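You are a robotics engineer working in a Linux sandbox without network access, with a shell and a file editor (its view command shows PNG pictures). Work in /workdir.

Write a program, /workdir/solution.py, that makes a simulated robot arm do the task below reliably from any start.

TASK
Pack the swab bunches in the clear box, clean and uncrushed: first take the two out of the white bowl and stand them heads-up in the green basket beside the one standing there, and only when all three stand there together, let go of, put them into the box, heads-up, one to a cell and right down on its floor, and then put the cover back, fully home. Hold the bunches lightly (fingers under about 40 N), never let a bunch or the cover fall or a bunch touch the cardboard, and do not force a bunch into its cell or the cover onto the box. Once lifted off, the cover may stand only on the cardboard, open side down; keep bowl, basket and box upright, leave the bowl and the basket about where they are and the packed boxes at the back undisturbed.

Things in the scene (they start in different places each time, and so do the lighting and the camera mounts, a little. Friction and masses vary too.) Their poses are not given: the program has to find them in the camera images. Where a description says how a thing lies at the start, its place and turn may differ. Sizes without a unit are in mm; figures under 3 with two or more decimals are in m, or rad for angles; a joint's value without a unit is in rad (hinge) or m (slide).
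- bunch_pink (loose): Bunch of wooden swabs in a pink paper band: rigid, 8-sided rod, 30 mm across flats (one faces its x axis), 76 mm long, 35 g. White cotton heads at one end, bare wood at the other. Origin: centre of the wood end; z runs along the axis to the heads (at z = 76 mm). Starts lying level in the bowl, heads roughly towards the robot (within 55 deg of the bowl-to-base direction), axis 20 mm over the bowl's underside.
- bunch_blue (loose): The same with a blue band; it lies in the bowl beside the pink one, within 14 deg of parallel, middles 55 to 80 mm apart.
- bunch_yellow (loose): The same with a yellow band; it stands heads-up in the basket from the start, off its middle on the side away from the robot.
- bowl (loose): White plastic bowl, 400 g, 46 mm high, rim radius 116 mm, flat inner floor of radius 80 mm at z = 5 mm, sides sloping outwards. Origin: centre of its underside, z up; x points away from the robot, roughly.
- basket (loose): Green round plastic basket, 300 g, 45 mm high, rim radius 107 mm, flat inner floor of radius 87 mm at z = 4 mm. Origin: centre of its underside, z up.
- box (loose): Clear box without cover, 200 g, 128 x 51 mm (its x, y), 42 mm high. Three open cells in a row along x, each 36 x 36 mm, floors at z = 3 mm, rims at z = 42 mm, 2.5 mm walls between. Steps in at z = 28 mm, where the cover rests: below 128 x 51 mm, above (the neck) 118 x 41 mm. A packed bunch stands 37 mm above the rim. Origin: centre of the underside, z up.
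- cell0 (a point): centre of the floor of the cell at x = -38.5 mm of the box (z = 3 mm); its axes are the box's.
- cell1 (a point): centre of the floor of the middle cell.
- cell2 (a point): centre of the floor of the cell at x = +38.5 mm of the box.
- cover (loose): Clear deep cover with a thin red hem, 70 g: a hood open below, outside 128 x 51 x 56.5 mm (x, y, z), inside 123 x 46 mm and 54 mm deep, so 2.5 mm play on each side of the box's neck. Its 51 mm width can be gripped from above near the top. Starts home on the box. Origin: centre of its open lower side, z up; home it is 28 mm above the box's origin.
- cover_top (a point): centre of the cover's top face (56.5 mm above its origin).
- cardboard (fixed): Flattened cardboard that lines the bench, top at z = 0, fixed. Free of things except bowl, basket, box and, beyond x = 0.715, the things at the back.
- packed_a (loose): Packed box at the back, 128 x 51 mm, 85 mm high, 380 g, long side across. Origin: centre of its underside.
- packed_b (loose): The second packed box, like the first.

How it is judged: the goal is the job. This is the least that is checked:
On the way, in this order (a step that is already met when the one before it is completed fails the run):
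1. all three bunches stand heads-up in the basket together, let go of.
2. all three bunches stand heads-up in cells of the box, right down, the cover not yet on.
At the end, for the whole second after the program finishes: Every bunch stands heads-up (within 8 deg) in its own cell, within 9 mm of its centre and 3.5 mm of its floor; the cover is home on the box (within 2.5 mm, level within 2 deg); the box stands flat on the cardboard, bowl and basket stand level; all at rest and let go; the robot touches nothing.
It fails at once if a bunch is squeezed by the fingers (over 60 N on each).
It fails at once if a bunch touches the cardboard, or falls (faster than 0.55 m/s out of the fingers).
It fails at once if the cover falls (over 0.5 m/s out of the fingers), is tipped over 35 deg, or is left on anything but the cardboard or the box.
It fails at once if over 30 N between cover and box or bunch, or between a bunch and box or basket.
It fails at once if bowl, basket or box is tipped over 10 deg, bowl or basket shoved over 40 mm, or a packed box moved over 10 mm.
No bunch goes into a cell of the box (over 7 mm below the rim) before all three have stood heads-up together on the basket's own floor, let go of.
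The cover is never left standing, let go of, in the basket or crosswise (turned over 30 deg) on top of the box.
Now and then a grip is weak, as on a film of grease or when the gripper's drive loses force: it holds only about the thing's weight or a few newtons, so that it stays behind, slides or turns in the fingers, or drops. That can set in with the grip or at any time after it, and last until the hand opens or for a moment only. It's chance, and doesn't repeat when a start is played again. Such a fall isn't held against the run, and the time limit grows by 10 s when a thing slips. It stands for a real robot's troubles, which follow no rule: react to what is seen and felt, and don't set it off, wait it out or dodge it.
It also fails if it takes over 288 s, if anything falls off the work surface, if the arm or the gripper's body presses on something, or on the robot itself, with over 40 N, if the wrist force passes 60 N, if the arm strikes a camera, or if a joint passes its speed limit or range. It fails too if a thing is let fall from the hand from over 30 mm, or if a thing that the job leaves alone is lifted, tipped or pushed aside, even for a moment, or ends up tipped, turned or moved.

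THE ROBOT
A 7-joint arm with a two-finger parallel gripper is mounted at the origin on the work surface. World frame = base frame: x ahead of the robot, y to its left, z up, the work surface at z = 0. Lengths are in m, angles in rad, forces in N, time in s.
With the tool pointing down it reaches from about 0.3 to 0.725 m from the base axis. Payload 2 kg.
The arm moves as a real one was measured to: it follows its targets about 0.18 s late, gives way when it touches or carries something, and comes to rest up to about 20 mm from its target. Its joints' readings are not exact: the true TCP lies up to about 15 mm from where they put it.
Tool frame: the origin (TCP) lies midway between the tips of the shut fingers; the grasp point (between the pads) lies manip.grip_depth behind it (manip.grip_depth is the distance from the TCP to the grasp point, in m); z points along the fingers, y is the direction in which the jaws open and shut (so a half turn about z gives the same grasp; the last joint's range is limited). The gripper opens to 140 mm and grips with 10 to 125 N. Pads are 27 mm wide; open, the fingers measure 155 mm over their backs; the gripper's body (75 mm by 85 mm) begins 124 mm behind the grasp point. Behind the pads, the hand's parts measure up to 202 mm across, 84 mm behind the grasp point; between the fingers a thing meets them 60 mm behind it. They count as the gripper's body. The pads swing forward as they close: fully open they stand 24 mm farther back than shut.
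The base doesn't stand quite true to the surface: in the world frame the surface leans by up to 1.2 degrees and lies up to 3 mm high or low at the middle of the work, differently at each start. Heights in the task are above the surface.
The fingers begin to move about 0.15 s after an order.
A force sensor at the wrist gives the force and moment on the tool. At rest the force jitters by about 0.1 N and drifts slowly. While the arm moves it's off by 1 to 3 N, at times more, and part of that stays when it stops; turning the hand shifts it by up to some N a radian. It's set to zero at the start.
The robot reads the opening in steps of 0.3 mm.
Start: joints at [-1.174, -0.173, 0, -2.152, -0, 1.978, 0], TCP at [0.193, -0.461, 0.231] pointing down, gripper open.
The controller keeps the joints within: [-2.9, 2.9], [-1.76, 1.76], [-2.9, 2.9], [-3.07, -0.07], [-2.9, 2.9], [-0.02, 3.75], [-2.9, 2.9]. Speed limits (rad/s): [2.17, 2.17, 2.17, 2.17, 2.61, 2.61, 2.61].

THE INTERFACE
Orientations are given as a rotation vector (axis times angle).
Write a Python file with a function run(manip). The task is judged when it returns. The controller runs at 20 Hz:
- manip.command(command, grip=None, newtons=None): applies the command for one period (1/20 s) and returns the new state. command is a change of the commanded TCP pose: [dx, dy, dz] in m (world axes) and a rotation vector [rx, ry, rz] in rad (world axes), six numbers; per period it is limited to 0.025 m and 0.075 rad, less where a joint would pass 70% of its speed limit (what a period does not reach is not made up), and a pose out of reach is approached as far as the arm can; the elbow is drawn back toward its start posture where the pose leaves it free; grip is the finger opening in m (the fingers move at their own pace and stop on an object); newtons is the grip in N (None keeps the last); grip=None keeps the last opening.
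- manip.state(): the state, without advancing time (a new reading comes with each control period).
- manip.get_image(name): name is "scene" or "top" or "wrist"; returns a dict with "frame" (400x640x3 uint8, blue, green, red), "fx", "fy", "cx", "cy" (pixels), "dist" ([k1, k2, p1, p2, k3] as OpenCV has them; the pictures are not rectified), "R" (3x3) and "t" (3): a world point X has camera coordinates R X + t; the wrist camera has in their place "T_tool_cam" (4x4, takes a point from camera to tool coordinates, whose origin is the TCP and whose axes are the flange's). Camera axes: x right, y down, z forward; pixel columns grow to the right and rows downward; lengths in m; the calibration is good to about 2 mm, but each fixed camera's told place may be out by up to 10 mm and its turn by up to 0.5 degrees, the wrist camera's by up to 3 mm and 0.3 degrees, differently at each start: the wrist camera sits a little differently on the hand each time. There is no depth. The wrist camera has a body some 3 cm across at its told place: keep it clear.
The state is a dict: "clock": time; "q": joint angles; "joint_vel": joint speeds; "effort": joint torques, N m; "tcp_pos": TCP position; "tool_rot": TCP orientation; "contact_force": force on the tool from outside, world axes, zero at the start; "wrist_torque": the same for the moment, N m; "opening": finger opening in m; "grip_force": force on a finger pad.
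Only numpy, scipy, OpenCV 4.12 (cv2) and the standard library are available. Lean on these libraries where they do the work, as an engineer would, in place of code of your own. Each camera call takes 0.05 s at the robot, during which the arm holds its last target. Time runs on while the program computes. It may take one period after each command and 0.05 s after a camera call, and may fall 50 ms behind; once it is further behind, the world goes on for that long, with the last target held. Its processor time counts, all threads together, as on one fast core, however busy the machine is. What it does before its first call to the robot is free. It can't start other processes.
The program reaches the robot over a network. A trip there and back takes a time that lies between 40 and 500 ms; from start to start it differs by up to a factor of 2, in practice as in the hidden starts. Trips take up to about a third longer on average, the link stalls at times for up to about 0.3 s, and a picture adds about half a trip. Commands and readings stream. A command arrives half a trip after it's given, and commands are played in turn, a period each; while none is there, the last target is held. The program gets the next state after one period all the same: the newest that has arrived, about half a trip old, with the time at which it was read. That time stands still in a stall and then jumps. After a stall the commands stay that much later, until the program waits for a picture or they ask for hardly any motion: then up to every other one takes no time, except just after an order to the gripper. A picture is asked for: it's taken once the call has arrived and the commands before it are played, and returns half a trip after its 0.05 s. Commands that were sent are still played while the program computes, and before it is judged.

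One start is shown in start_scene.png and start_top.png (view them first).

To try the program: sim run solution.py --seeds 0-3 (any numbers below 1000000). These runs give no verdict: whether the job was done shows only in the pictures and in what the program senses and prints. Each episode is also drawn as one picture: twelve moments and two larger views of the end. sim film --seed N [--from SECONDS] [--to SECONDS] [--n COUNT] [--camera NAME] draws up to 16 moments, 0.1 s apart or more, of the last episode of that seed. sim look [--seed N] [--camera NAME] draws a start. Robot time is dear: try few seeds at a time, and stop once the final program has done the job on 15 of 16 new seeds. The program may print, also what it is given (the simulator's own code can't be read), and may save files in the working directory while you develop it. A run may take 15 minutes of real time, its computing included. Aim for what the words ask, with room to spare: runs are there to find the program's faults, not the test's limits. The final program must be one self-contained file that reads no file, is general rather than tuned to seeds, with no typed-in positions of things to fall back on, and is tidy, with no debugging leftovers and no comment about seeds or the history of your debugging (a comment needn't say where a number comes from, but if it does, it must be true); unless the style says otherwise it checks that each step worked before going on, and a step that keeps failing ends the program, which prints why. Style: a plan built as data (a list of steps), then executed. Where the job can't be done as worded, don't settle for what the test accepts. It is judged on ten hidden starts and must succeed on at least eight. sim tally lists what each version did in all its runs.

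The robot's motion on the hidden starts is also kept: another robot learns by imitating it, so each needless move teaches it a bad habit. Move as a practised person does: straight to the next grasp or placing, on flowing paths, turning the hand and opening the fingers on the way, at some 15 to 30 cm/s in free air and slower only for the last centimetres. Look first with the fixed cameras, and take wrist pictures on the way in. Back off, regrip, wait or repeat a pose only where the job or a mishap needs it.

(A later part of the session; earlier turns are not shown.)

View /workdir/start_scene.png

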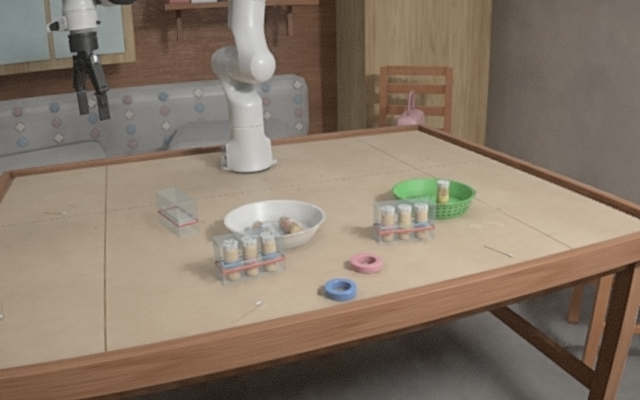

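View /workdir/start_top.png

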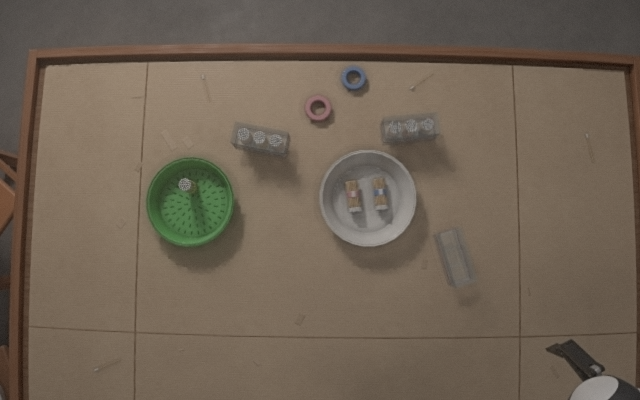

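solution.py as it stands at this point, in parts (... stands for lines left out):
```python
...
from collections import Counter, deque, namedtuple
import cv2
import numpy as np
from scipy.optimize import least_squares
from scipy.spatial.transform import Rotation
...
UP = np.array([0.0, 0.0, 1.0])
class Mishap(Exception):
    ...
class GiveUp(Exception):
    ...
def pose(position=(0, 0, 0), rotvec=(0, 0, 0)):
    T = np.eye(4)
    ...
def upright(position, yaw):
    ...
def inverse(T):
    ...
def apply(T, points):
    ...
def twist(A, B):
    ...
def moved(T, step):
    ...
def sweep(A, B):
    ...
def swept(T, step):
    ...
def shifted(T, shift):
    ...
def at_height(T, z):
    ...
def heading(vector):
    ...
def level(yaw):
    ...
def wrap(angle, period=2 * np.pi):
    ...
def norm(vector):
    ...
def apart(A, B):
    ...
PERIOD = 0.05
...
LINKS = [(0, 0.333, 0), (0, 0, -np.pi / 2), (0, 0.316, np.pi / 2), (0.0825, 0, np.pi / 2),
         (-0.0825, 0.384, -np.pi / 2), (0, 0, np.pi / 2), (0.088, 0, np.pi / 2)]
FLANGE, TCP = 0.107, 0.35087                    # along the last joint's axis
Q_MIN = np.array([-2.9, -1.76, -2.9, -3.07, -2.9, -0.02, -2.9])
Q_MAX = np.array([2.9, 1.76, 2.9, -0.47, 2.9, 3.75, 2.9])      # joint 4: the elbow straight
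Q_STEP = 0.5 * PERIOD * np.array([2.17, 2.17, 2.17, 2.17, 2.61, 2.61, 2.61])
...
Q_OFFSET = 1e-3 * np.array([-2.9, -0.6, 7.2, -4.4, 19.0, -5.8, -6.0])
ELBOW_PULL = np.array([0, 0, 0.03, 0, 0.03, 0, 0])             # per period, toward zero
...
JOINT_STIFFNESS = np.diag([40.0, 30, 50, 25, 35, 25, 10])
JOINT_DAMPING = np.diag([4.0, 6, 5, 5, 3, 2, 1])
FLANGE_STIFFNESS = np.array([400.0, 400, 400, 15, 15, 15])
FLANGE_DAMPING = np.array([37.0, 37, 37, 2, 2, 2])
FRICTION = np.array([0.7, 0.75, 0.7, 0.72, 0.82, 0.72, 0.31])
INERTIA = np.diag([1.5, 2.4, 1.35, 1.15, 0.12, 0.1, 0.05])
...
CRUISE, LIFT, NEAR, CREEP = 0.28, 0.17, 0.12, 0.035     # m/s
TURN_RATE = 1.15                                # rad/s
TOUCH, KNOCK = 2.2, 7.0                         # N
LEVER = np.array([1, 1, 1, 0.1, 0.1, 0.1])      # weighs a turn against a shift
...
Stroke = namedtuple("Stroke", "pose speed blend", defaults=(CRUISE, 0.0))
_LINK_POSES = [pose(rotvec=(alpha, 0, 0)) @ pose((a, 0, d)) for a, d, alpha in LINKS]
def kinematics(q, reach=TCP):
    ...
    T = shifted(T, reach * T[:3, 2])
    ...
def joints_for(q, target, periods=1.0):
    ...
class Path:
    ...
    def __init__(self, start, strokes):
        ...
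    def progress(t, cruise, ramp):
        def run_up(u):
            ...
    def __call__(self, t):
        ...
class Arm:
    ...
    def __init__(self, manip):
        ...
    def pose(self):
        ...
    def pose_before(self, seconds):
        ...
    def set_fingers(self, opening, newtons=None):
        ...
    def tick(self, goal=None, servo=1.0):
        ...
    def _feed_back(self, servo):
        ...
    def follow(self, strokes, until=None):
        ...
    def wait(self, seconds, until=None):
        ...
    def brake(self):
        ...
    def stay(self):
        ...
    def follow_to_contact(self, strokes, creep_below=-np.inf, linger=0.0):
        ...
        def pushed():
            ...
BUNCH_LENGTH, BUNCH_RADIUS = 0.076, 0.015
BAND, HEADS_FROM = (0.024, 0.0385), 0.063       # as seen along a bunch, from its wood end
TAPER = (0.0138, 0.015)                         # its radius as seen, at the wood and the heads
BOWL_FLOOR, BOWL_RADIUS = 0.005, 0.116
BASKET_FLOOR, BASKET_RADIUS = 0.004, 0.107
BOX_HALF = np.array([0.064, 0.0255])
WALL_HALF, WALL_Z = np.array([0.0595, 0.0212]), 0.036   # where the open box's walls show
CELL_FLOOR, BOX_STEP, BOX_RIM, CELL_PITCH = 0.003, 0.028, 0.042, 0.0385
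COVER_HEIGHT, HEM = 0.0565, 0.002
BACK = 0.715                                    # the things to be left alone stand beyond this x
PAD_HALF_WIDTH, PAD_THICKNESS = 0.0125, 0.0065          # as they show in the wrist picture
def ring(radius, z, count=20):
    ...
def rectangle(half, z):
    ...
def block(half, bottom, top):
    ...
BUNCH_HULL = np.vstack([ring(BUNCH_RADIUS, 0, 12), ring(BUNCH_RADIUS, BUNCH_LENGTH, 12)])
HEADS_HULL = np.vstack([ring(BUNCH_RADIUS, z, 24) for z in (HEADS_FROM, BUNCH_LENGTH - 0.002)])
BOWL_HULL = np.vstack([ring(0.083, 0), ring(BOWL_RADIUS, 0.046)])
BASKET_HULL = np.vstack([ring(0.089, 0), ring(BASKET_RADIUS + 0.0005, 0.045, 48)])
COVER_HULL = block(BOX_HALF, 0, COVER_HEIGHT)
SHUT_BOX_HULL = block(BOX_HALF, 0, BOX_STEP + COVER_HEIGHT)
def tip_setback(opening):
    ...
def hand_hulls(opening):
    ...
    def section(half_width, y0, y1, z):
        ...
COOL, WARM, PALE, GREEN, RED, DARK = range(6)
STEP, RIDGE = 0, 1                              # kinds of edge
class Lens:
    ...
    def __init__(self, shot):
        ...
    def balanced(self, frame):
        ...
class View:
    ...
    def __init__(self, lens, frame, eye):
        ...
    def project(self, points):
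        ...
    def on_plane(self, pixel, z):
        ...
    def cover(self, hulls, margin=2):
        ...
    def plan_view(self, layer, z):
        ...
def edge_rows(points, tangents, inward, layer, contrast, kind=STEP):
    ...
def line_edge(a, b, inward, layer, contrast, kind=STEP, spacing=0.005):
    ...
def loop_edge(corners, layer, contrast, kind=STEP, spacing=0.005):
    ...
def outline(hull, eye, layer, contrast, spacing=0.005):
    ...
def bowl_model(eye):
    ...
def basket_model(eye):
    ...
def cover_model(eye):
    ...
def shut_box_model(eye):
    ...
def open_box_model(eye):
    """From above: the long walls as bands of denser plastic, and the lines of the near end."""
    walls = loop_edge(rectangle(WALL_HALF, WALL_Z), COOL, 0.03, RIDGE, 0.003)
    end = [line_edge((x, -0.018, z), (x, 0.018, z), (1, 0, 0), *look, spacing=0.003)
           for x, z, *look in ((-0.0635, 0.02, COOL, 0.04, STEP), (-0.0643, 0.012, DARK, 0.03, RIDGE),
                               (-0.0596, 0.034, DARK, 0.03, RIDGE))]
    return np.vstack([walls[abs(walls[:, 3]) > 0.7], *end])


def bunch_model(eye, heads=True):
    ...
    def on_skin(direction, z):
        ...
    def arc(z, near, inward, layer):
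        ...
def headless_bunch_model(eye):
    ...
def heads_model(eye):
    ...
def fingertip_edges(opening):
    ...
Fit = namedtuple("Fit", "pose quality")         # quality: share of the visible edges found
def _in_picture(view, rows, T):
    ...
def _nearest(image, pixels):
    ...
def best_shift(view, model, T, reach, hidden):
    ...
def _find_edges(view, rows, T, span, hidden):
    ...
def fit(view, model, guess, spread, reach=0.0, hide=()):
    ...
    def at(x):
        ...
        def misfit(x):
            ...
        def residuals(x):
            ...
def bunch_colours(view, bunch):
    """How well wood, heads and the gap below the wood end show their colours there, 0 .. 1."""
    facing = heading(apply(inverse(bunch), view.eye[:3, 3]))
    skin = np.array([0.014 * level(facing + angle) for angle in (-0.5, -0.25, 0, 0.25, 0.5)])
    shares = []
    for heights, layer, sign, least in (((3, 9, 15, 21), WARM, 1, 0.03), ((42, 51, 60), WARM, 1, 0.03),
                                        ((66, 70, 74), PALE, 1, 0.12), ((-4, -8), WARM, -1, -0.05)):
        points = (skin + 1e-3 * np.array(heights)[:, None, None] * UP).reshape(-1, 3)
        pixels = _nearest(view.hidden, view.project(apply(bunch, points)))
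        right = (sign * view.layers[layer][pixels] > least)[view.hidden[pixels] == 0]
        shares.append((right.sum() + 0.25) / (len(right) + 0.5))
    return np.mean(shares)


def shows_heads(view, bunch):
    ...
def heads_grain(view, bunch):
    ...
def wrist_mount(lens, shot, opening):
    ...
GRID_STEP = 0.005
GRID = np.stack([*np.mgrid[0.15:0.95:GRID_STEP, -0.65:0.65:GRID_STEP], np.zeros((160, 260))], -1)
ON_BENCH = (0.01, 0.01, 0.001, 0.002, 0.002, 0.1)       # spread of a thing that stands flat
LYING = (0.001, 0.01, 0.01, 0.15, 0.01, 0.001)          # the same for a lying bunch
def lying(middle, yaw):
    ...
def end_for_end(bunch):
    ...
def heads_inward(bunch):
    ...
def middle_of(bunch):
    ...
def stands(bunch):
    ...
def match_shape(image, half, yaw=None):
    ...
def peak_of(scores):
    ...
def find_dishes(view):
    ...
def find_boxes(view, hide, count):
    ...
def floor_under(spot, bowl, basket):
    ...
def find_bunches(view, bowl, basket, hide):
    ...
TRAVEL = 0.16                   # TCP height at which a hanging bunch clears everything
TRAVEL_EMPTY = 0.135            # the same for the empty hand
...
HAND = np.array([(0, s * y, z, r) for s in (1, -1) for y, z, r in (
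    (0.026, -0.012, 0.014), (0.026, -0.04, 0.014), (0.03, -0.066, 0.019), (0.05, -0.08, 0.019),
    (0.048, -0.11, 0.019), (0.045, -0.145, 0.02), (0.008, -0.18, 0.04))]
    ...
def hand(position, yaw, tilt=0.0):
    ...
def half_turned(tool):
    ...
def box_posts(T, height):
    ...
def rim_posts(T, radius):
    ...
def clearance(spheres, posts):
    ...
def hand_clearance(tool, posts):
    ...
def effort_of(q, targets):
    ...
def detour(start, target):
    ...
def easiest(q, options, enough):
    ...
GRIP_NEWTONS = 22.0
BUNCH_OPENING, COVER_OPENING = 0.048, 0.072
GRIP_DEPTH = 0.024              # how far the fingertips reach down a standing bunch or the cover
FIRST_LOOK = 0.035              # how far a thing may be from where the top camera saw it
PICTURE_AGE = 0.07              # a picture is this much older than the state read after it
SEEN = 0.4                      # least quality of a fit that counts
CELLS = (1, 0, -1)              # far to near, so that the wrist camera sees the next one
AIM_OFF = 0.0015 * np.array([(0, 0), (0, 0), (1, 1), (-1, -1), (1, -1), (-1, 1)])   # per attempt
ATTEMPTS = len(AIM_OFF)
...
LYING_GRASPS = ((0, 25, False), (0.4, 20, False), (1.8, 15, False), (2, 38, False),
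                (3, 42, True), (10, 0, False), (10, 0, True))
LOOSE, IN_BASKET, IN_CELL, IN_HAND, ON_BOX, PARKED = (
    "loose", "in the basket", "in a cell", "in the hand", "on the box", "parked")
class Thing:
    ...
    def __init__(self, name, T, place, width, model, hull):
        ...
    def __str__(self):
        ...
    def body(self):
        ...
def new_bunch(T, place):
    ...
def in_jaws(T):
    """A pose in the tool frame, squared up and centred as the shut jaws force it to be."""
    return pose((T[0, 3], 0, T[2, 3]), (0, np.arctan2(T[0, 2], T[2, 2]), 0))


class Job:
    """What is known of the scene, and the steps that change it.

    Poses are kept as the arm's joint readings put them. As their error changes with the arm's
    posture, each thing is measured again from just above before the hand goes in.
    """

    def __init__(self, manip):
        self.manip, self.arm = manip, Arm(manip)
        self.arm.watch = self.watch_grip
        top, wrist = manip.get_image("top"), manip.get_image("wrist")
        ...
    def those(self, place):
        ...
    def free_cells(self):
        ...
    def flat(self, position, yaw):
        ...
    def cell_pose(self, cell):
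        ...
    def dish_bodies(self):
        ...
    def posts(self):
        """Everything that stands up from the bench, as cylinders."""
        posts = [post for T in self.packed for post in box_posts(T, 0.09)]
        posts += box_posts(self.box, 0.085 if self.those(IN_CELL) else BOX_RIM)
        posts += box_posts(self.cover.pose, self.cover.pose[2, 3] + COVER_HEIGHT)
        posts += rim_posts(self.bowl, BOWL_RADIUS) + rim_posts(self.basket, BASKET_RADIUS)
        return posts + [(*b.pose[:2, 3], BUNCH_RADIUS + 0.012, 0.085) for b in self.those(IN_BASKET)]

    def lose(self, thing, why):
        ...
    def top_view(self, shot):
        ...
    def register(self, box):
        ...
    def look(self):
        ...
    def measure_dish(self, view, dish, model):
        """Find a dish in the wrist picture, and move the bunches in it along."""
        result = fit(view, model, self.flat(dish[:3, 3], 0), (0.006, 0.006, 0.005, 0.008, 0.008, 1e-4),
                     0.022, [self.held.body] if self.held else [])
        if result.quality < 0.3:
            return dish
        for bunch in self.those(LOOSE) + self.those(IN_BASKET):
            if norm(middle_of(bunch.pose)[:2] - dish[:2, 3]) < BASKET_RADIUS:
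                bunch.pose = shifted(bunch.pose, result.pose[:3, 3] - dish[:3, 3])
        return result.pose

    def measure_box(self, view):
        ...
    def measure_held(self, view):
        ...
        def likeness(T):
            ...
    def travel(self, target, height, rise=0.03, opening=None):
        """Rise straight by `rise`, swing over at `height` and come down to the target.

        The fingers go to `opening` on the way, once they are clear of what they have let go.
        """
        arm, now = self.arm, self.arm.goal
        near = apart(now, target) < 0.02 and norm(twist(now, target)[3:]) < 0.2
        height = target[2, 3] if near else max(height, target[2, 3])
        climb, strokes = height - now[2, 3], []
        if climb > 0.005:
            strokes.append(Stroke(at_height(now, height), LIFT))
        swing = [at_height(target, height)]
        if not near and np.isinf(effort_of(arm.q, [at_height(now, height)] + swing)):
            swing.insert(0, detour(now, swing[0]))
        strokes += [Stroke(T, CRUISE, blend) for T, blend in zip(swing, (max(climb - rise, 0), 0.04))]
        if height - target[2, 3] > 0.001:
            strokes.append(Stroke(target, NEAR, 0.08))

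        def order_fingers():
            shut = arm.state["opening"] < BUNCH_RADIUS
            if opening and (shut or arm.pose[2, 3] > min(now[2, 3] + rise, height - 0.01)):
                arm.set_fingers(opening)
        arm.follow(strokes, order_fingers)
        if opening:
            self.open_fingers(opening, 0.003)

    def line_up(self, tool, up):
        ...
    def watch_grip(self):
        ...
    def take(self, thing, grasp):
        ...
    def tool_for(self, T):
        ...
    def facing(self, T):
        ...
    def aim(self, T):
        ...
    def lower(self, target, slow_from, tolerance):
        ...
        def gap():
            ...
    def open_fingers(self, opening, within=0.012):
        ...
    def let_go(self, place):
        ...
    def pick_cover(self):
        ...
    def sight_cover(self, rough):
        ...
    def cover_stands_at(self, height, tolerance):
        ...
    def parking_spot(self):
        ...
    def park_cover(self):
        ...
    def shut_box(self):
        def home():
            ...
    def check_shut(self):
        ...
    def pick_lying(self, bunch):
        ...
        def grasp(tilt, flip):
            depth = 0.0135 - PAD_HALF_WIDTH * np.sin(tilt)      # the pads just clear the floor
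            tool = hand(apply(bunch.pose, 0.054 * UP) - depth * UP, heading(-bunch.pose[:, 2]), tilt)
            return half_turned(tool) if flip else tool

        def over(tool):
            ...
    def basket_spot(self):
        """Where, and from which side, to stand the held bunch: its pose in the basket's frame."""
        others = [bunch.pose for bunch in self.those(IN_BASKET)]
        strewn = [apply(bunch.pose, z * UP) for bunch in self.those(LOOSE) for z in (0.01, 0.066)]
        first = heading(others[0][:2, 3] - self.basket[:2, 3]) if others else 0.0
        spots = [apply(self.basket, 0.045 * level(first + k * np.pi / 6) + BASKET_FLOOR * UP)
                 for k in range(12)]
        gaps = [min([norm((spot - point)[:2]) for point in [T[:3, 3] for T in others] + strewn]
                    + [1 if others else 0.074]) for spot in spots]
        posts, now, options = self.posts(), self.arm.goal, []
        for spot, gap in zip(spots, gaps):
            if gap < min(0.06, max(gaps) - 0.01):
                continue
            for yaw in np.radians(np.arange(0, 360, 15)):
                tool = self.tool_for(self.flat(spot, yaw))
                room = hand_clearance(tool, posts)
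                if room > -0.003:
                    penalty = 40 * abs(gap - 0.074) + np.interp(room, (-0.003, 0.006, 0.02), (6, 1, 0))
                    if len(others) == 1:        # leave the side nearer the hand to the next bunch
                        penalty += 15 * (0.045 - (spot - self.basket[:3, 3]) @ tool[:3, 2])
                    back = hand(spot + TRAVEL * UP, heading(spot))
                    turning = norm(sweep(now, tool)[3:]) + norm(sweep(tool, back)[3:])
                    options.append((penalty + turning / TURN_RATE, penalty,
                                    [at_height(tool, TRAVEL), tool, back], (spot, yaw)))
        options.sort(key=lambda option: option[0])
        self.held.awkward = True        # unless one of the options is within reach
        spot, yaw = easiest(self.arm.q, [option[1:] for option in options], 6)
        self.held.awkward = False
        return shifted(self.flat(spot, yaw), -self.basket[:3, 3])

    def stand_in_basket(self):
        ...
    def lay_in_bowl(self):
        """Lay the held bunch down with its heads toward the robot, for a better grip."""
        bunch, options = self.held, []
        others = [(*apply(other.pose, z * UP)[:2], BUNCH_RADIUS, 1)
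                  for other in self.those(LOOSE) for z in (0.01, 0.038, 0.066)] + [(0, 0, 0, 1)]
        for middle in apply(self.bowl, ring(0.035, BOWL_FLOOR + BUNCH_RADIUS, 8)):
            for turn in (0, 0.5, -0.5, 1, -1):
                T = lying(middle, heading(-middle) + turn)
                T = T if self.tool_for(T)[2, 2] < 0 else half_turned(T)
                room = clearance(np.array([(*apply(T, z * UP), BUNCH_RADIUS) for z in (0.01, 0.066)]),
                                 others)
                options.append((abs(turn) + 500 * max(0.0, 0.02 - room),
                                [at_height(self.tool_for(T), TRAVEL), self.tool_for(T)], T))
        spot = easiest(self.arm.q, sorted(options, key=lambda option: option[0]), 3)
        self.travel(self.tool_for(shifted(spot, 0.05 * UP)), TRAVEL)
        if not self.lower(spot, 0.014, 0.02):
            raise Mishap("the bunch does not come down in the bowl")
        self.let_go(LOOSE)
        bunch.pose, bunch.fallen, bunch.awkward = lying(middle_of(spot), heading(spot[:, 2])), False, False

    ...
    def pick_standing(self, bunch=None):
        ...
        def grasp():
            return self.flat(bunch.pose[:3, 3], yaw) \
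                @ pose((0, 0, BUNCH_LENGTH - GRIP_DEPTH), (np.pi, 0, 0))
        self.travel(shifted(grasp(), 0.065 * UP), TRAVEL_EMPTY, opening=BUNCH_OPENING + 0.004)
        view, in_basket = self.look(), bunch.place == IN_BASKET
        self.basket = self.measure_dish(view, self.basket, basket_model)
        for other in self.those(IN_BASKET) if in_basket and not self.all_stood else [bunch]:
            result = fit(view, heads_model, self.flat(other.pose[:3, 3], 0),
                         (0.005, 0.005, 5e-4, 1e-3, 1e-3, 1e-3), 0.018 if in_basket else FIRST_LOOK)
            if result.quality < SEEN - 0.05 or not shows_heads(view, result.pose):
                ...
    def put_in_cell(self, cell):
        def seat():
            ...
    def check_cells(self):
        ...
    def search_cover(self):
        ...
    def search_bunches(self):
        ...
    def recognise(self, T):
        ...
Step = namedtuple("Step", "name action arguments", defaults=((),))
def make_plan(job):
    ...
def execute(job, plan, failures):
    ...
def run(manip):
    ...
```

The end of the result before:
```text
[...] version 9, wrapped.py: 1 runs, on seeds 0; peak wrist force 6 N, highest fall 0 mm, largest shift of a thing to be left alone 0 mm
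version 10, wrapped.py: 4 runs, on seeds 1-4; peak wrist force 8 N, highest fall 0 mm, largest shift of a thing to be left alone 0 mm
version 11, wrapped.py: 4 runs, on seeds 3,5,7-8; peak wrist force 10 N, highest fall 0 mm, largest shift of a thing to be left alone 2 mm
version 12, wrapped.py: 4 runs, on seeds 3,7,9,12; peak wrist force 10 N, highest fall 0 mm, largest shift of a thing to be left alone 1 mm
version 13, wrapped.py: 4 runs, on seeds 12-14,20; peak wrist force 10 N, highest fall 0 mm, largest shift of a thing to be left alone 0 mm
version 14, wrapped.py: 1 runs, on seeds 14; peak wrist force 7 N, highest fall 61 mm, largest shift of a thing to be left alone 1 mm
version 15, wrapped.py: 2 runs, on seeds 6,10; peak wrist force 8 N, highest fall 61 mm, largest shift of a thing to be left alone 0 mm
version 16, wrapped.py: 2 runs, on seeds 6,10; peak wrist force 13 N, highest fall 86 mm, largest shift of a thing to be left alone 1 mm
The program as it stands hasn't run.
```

```bash
cd /workdir && cat > ed.py <<'E'
def sub(f,a,b):
    p='src/'+f;t=open(p).read();assert t.count(a)==1,(a,t.count(a));open(p,'w').write(t.replace(a,b))
sub('c_vision.py','''    end = [line_edge((x, -0.018, z), (x, 0.018, z), (1, 0, 0), *look, spacing=0.003)
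           for x, z, *look in ((-0.0635, 0.02, COOL, 0.04, STEP), (-0.0643, 0.012, DARK, 0.03, RIDGE),
                               (-0.0596, 0.034, DARK, 0.03, RIDGE))]
''','''    lines = ((-0.0635, 0.02, COOL, 0.04, STEP), (-0.0643, 0.012, DARK, 0.03, RIDGE),
             (-0.0596, 0.034, DARK, 0.03, RIDGE))
    end = [line_edge((x, -0.018, z), (x, 0.018, z), (1, 0, 0), *look, spacing=0.003)
           for x, z, *look in lines]
''')
sub('c_vision.py','''    shares = []
    for heights, layer, sign, least in (((3, 9, 15, 21), WARM, 1, 0.03), ((42, 51, 60), WARM, 1, 0.03),
                                        ((66, 70, 74), PALE, 1, 0.12), ((-4, -8), WARM, -1, -0.05)):
        points = (skin + 1e-3 * np.array(heights)[:, None, None] * UP).reshape(-1, 3)
''','''    zones = (((3, 9, 15, 21), WARM, 1, 0.03), ((42, 51, 60), WARM, 1, 0.03),
             ((66, 70, 74), PALE, 1, 0.12), ((-4, -8), WARM, -1, -0.05))
    shares = []
    for millimetres, layer, sign, least in zones:
        points = (skin + 1e-3 * np.array(millimetres)[:, None, None] * UP).reshape(-1, 3)
''')
f='f_job.py'
sub(f,'''        return posts + [(*b.pose[:2, 3], BUNCH_RADIUS + 0.012, 0.085) for b in self.those(IN_BASKET)]
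''','''        posts += [(*b.pose[:2, 3], BUNCH_RADIUS + 0.012, 0.085) for b in self.those(IN_BASKET)]
        return posts
''')
sub(f,'''        result = fit(view, model, self.flat(dish[:3, 3], 0), (0.006, 0.006, 0.005, 0.008, 0.008, 1e-4),
                     0.022, [self.held.body] if self.held else [])
''','''        spread = (0.006, 0.006, 0.005, 0.008, 0.008, 1e-4)
        hide = [self.held.body] if self.held else []
        result = fit(view, model, self.flat(dish[:3, 3], 0), spread, 0.022, hide)
''')
sub(f,'''        strokes += [Stroke(T, CRUISE, blend) for T, blend in zip(swing, (max(climb - rise, 0), 0.04))]
''','''        blends = max(climb - rise, 0), 0.04
        strokes += [Stroke(T, CRUISE, blend) for T, blend in zip(swing, blends)]
''')
sub(f,'''            tool = hand(apply(bunch.pose, 0.054 * UP) - depth * UP, heading(-bunch.pose[:, 2]), tilt)
''','''            point = apply(bunch.pose, 0.054 * UP) - depth * UP
            tool = hand(point, heading(-bunch.pose[:, 2]), tilt)
''')
sub(f,'''                    penalty = 40 * abs(gap - 0.074) + np.interp(room, (-0.003, 0.006, 0.02), (6, 1, 0))
''','''                    penalty = np.interp(room, (-0.003, 0.006, 0.02), (6, 1, 0))
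                    penalty += 40 * abs(gap - 0.074)
''')
sub(f,'''                room = clearance(np.array([(*apply(T, z * UP), BUNCH_RADIUS) for z in (0.01, 0.066)]),
                                 others)
''','''                ends = np.array([(*apply(T, z * UP), BUNCH_RADIUS) for z in (0.01, 0.066)])
                room = clearance(ends, others)
''')
sub(f,'''        bunch.pose, bunch.fallen, bunch.awkward = lying(middle_of(spot), heading(spot[:, 2])), False, False
''','''        bunch.pose = lying(middle_of(spot), heading(spot[:, 2]))
        bunch.fallen = bunch.awkward = False
''')
sub(f,'''    Poses are kept as the arm's joint readings put them. As their error changes with the arm's
    posture, each thing is measured again from just above before the hand goes in.
''','''    The top camera places things only roughly, so each one is measured again with the wrist
    camera from just above before the hand goes in.
''')
sub(f,"result.quality < SEEN - 0.05 or not","result.quality < SEEN - 0.1 or not")
E
python3 ed.py && cat src/[a-f]_*.py > solution.py && awk 'length>100{print FILENAME":"NR}' solution.py
python3 - <<'E'
import ast,re,collections
t=open('/workdir/solution.py').read()
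tree=ast.parse(t)
names=set()
for n in ast.walk(tree):
    if isinstance(n,(ast.FunctionDef,ast.ClassDef)):names.add(n.name)
    if isinstance(n,ast.Name) and isinstance(n.ctx,ast.Store):names.add(n.id)
    if isinstance(n,ast.Attribute) and isinstance(n.ctx,ast.Store):names.add(n.attr)
    if isinstance(n,ast.arg):names.add(n.arg)
for n in sorted(names):
    if len(re.findall(r'\b'+n+r'\b',t))<2:print('unused',n)
E
seq 0 3 | OMP_NUM_THREADS=1 timeout 600 xargs -P 4 -n 1 python3 offjob.py | tail -8
```

```bash
cd /workdir && timeout 3000 sim run solution.py --seeds 200-203
```

```text
unused __call__
unused __str__
unused run
0 62.2 margin 0.54 q3 0.6 elbow 0.44 jt 49.0 v 0.41 | tilt 20 q46 [-2.2 -0.7  2.8] | place q [-1.6 -0.9  1.7 -0.7] low 0.137 room 0.015 err 0.1 bunch 0.026 | tilt 20 q46 [-2.1 -0.3  2.8] | place q [-1.4 -0.7  1.6 -0.8] low 0.138 room 0.014 err 0.2 bunch 0.029
2 62.5 margin 0.57 q3 0.5 elbow 0.46 jt 48.0 v 0.36 | tilt 20 q46 [-2.4 -0.7  2.9] | place q [-1.7 -1.   1.9 -0.7] low 0.138 room 0.017 err 0.1 bunch 0.028 | tilt 20 q46 [-2.2 -0.5  2.8] | place q [-1.5 -0.9  1.8 -0.8] low 0.138 room 0.014 err 0.2 bunch 0.028
3 66.2 margin 0.4 q3 0.7 elbow 0.42 jt 62.0 v 0.47 | tilt 15 q46 [-2.6  0.   3. ] | place q [-1.4  0.8  1.5  0.7] low 0.108 room 0.011 err 0.2 bunch 0.028 | tilt 15 q46 [-2.6  0.1  3. ] | place q [-1.4 -1.1  1.6 -0.7] low 0.106 room 0.010 err 0.1 bunch 0.026
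1 67.0 margin 0.55 q3 0.6 elbow 0.42 jt 59.0 v 0.48 | tilt 15 q46 [-2.5 -0.   2.9] | place q [-1.7  0.9  1.7  0.6] low 0.107 room 0.008 err 0.2 bunch 0.019 | tilt 15 q46 [-2.4  0.   2.9] | place q [-1.3 -1.   1.5 -0.7] low 0.106 room 0.009 err 0.1 bunch 0.034
```

```text
seed 200: ran (63.98 s, 0.3 s of it while the program computed)
  peaks (forces smoothed over 0.04 s; joint_speed as a share of its limit): {'wrist_N': 9.31, 'joint_speed': 0.42}
  printed:
       0.0 s  lift the cover
       4.5 s  stand the cover on the cardboard
       7.3 s  pick up bunch 2
      12.3 s  stand bunch 2 in the basket
      17.3 s  pick up bunch 3
      22.3 s  stand bunch 3 in the basket
      27.5 s  take a bunch for cell 2
      32.1 s  put a bunch in cell 2
      36.9 s  take a bunch for cell 1
      40.5 s  put a bunch in cell 1
      45.5 s  take a bunch for cell 0
      49.0 s  put a bunch in cell 0
      54.0 s  check the cells
      55.1 s  pick up the cover
      57.8 s  put the cover on the box
      61.6 s  check the cover
    Done: the three bunches are packed and the cover is home.
seed 201: ran (67.38 s, 0.3 s of it while the program computed)
  peaks (forces smoothed over 0.04 s; joint_speed as a share of its limit): {'wrist_N': 13.78, 'joint_speed': 0.38}
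  printed:
       0.0 s  lift the cover
       3.8 s  stand the cover on the cardboard
       7.0 s  pick up bunch 2
      12.0 s  stand bunch 2 in the basket
      17.0 s  pick up bunch 3
      22.1 s  stand bunch 3 in the basket
      27.0 s  take a bunch for cell 2
      31.6 s  put a bunch in cell 2
      37.3 s  take a bunch for cell 1
      41.7 s  put a bunch in cell 1
      47.5 s  take a bunch for cell 0
      51.7 s  put a bunch in cell 0
      57.2 s  check the cells
      58.4 s  pick up the cover
      61.4 s  put the cover on the box
      65.1 s  check the cover
    Done: the three bunches are packed and the cover is home.
seed 202: ran (62.05 s, 0.32 s of it while the program computed)
  peaks (forces smoothed over 0.04 s; joint_speed as a share of its limit): {'wrist_N': 9.71, 'joint_speed': 0.51}
  printed:
       0.0 s  lift the cover
       4.0 s  stand the cover on the cardboard
       6.7 s  pick up bunch 2
      12.0 s  stand bunch 2 in the basket
      16.8 s  pick up bunch 3
      21.7 s  stand bunch 3 in the basket
      27.0 s  take a bunch for cell 2
      31.5 s  put a bunch in cell 2
      36.4 s  take a bunch for cell 1
      39.6 s  put a bunch in cell 1
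      44.3 s  take a bunch for cell 0
      47.7 s  put a bunch in cell 0
      52.4 s  check the cells
      53.4 s  pick up the cover
      56.0 s  put the cover on the box
      59.8 s  check the cover
    Done: the three bunches are packed and the cover is home.
seed 203: ran (63.73 s, 0.3 s of it while the program computed)
  peaks (forces smoothed over 0.04 s; joint_speed as a share of its limit): {'wrist_N': 7.02, 'joint_speed': 0.52}
  printed:
       0.0 s  lift the cover
       4.9 s  stand the cover on the cardboard
       7.7 s  pick up bunch 2
      12.8 s  stand bunch 2 in the basket
      18.2 s  pick up bunch 3
      23.6 s  stand bunch 3 in the basket
      28.7 s  take a bunch for cell 2
      33.2 s  put a bunch in cell 2
      37.9 s  take a bunch for cell 1
      41.2 s  put a bunch in cell 1
      45.7 s  take a bunch for cell 0
      49.1 s  put a bunch in cell 0
      53.9 s  check the cells
      55.0 s  pick up the cover
      57.7 s  put the cover on the box
      61.4 s  check the cover
    Done: the three bunches are packed and the cover is home.
seed 200 drawn, picture: /workdir/pics/film_58_200.png
seed 201 drawn, picture: /workdir/pics/film_58_201.png
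seed 202 drawn, picture: /workdir/pics/film_58_202.png
seed 203 drawn, picture: /workdir/pics/film_58_203.png
4 run
```

View /workdir/pics/film_58_200.png

View /workdir/pics/film_58_201.png

View /workdir/pics/film_58_202.png

View /workdir/pics/film_58_203.png

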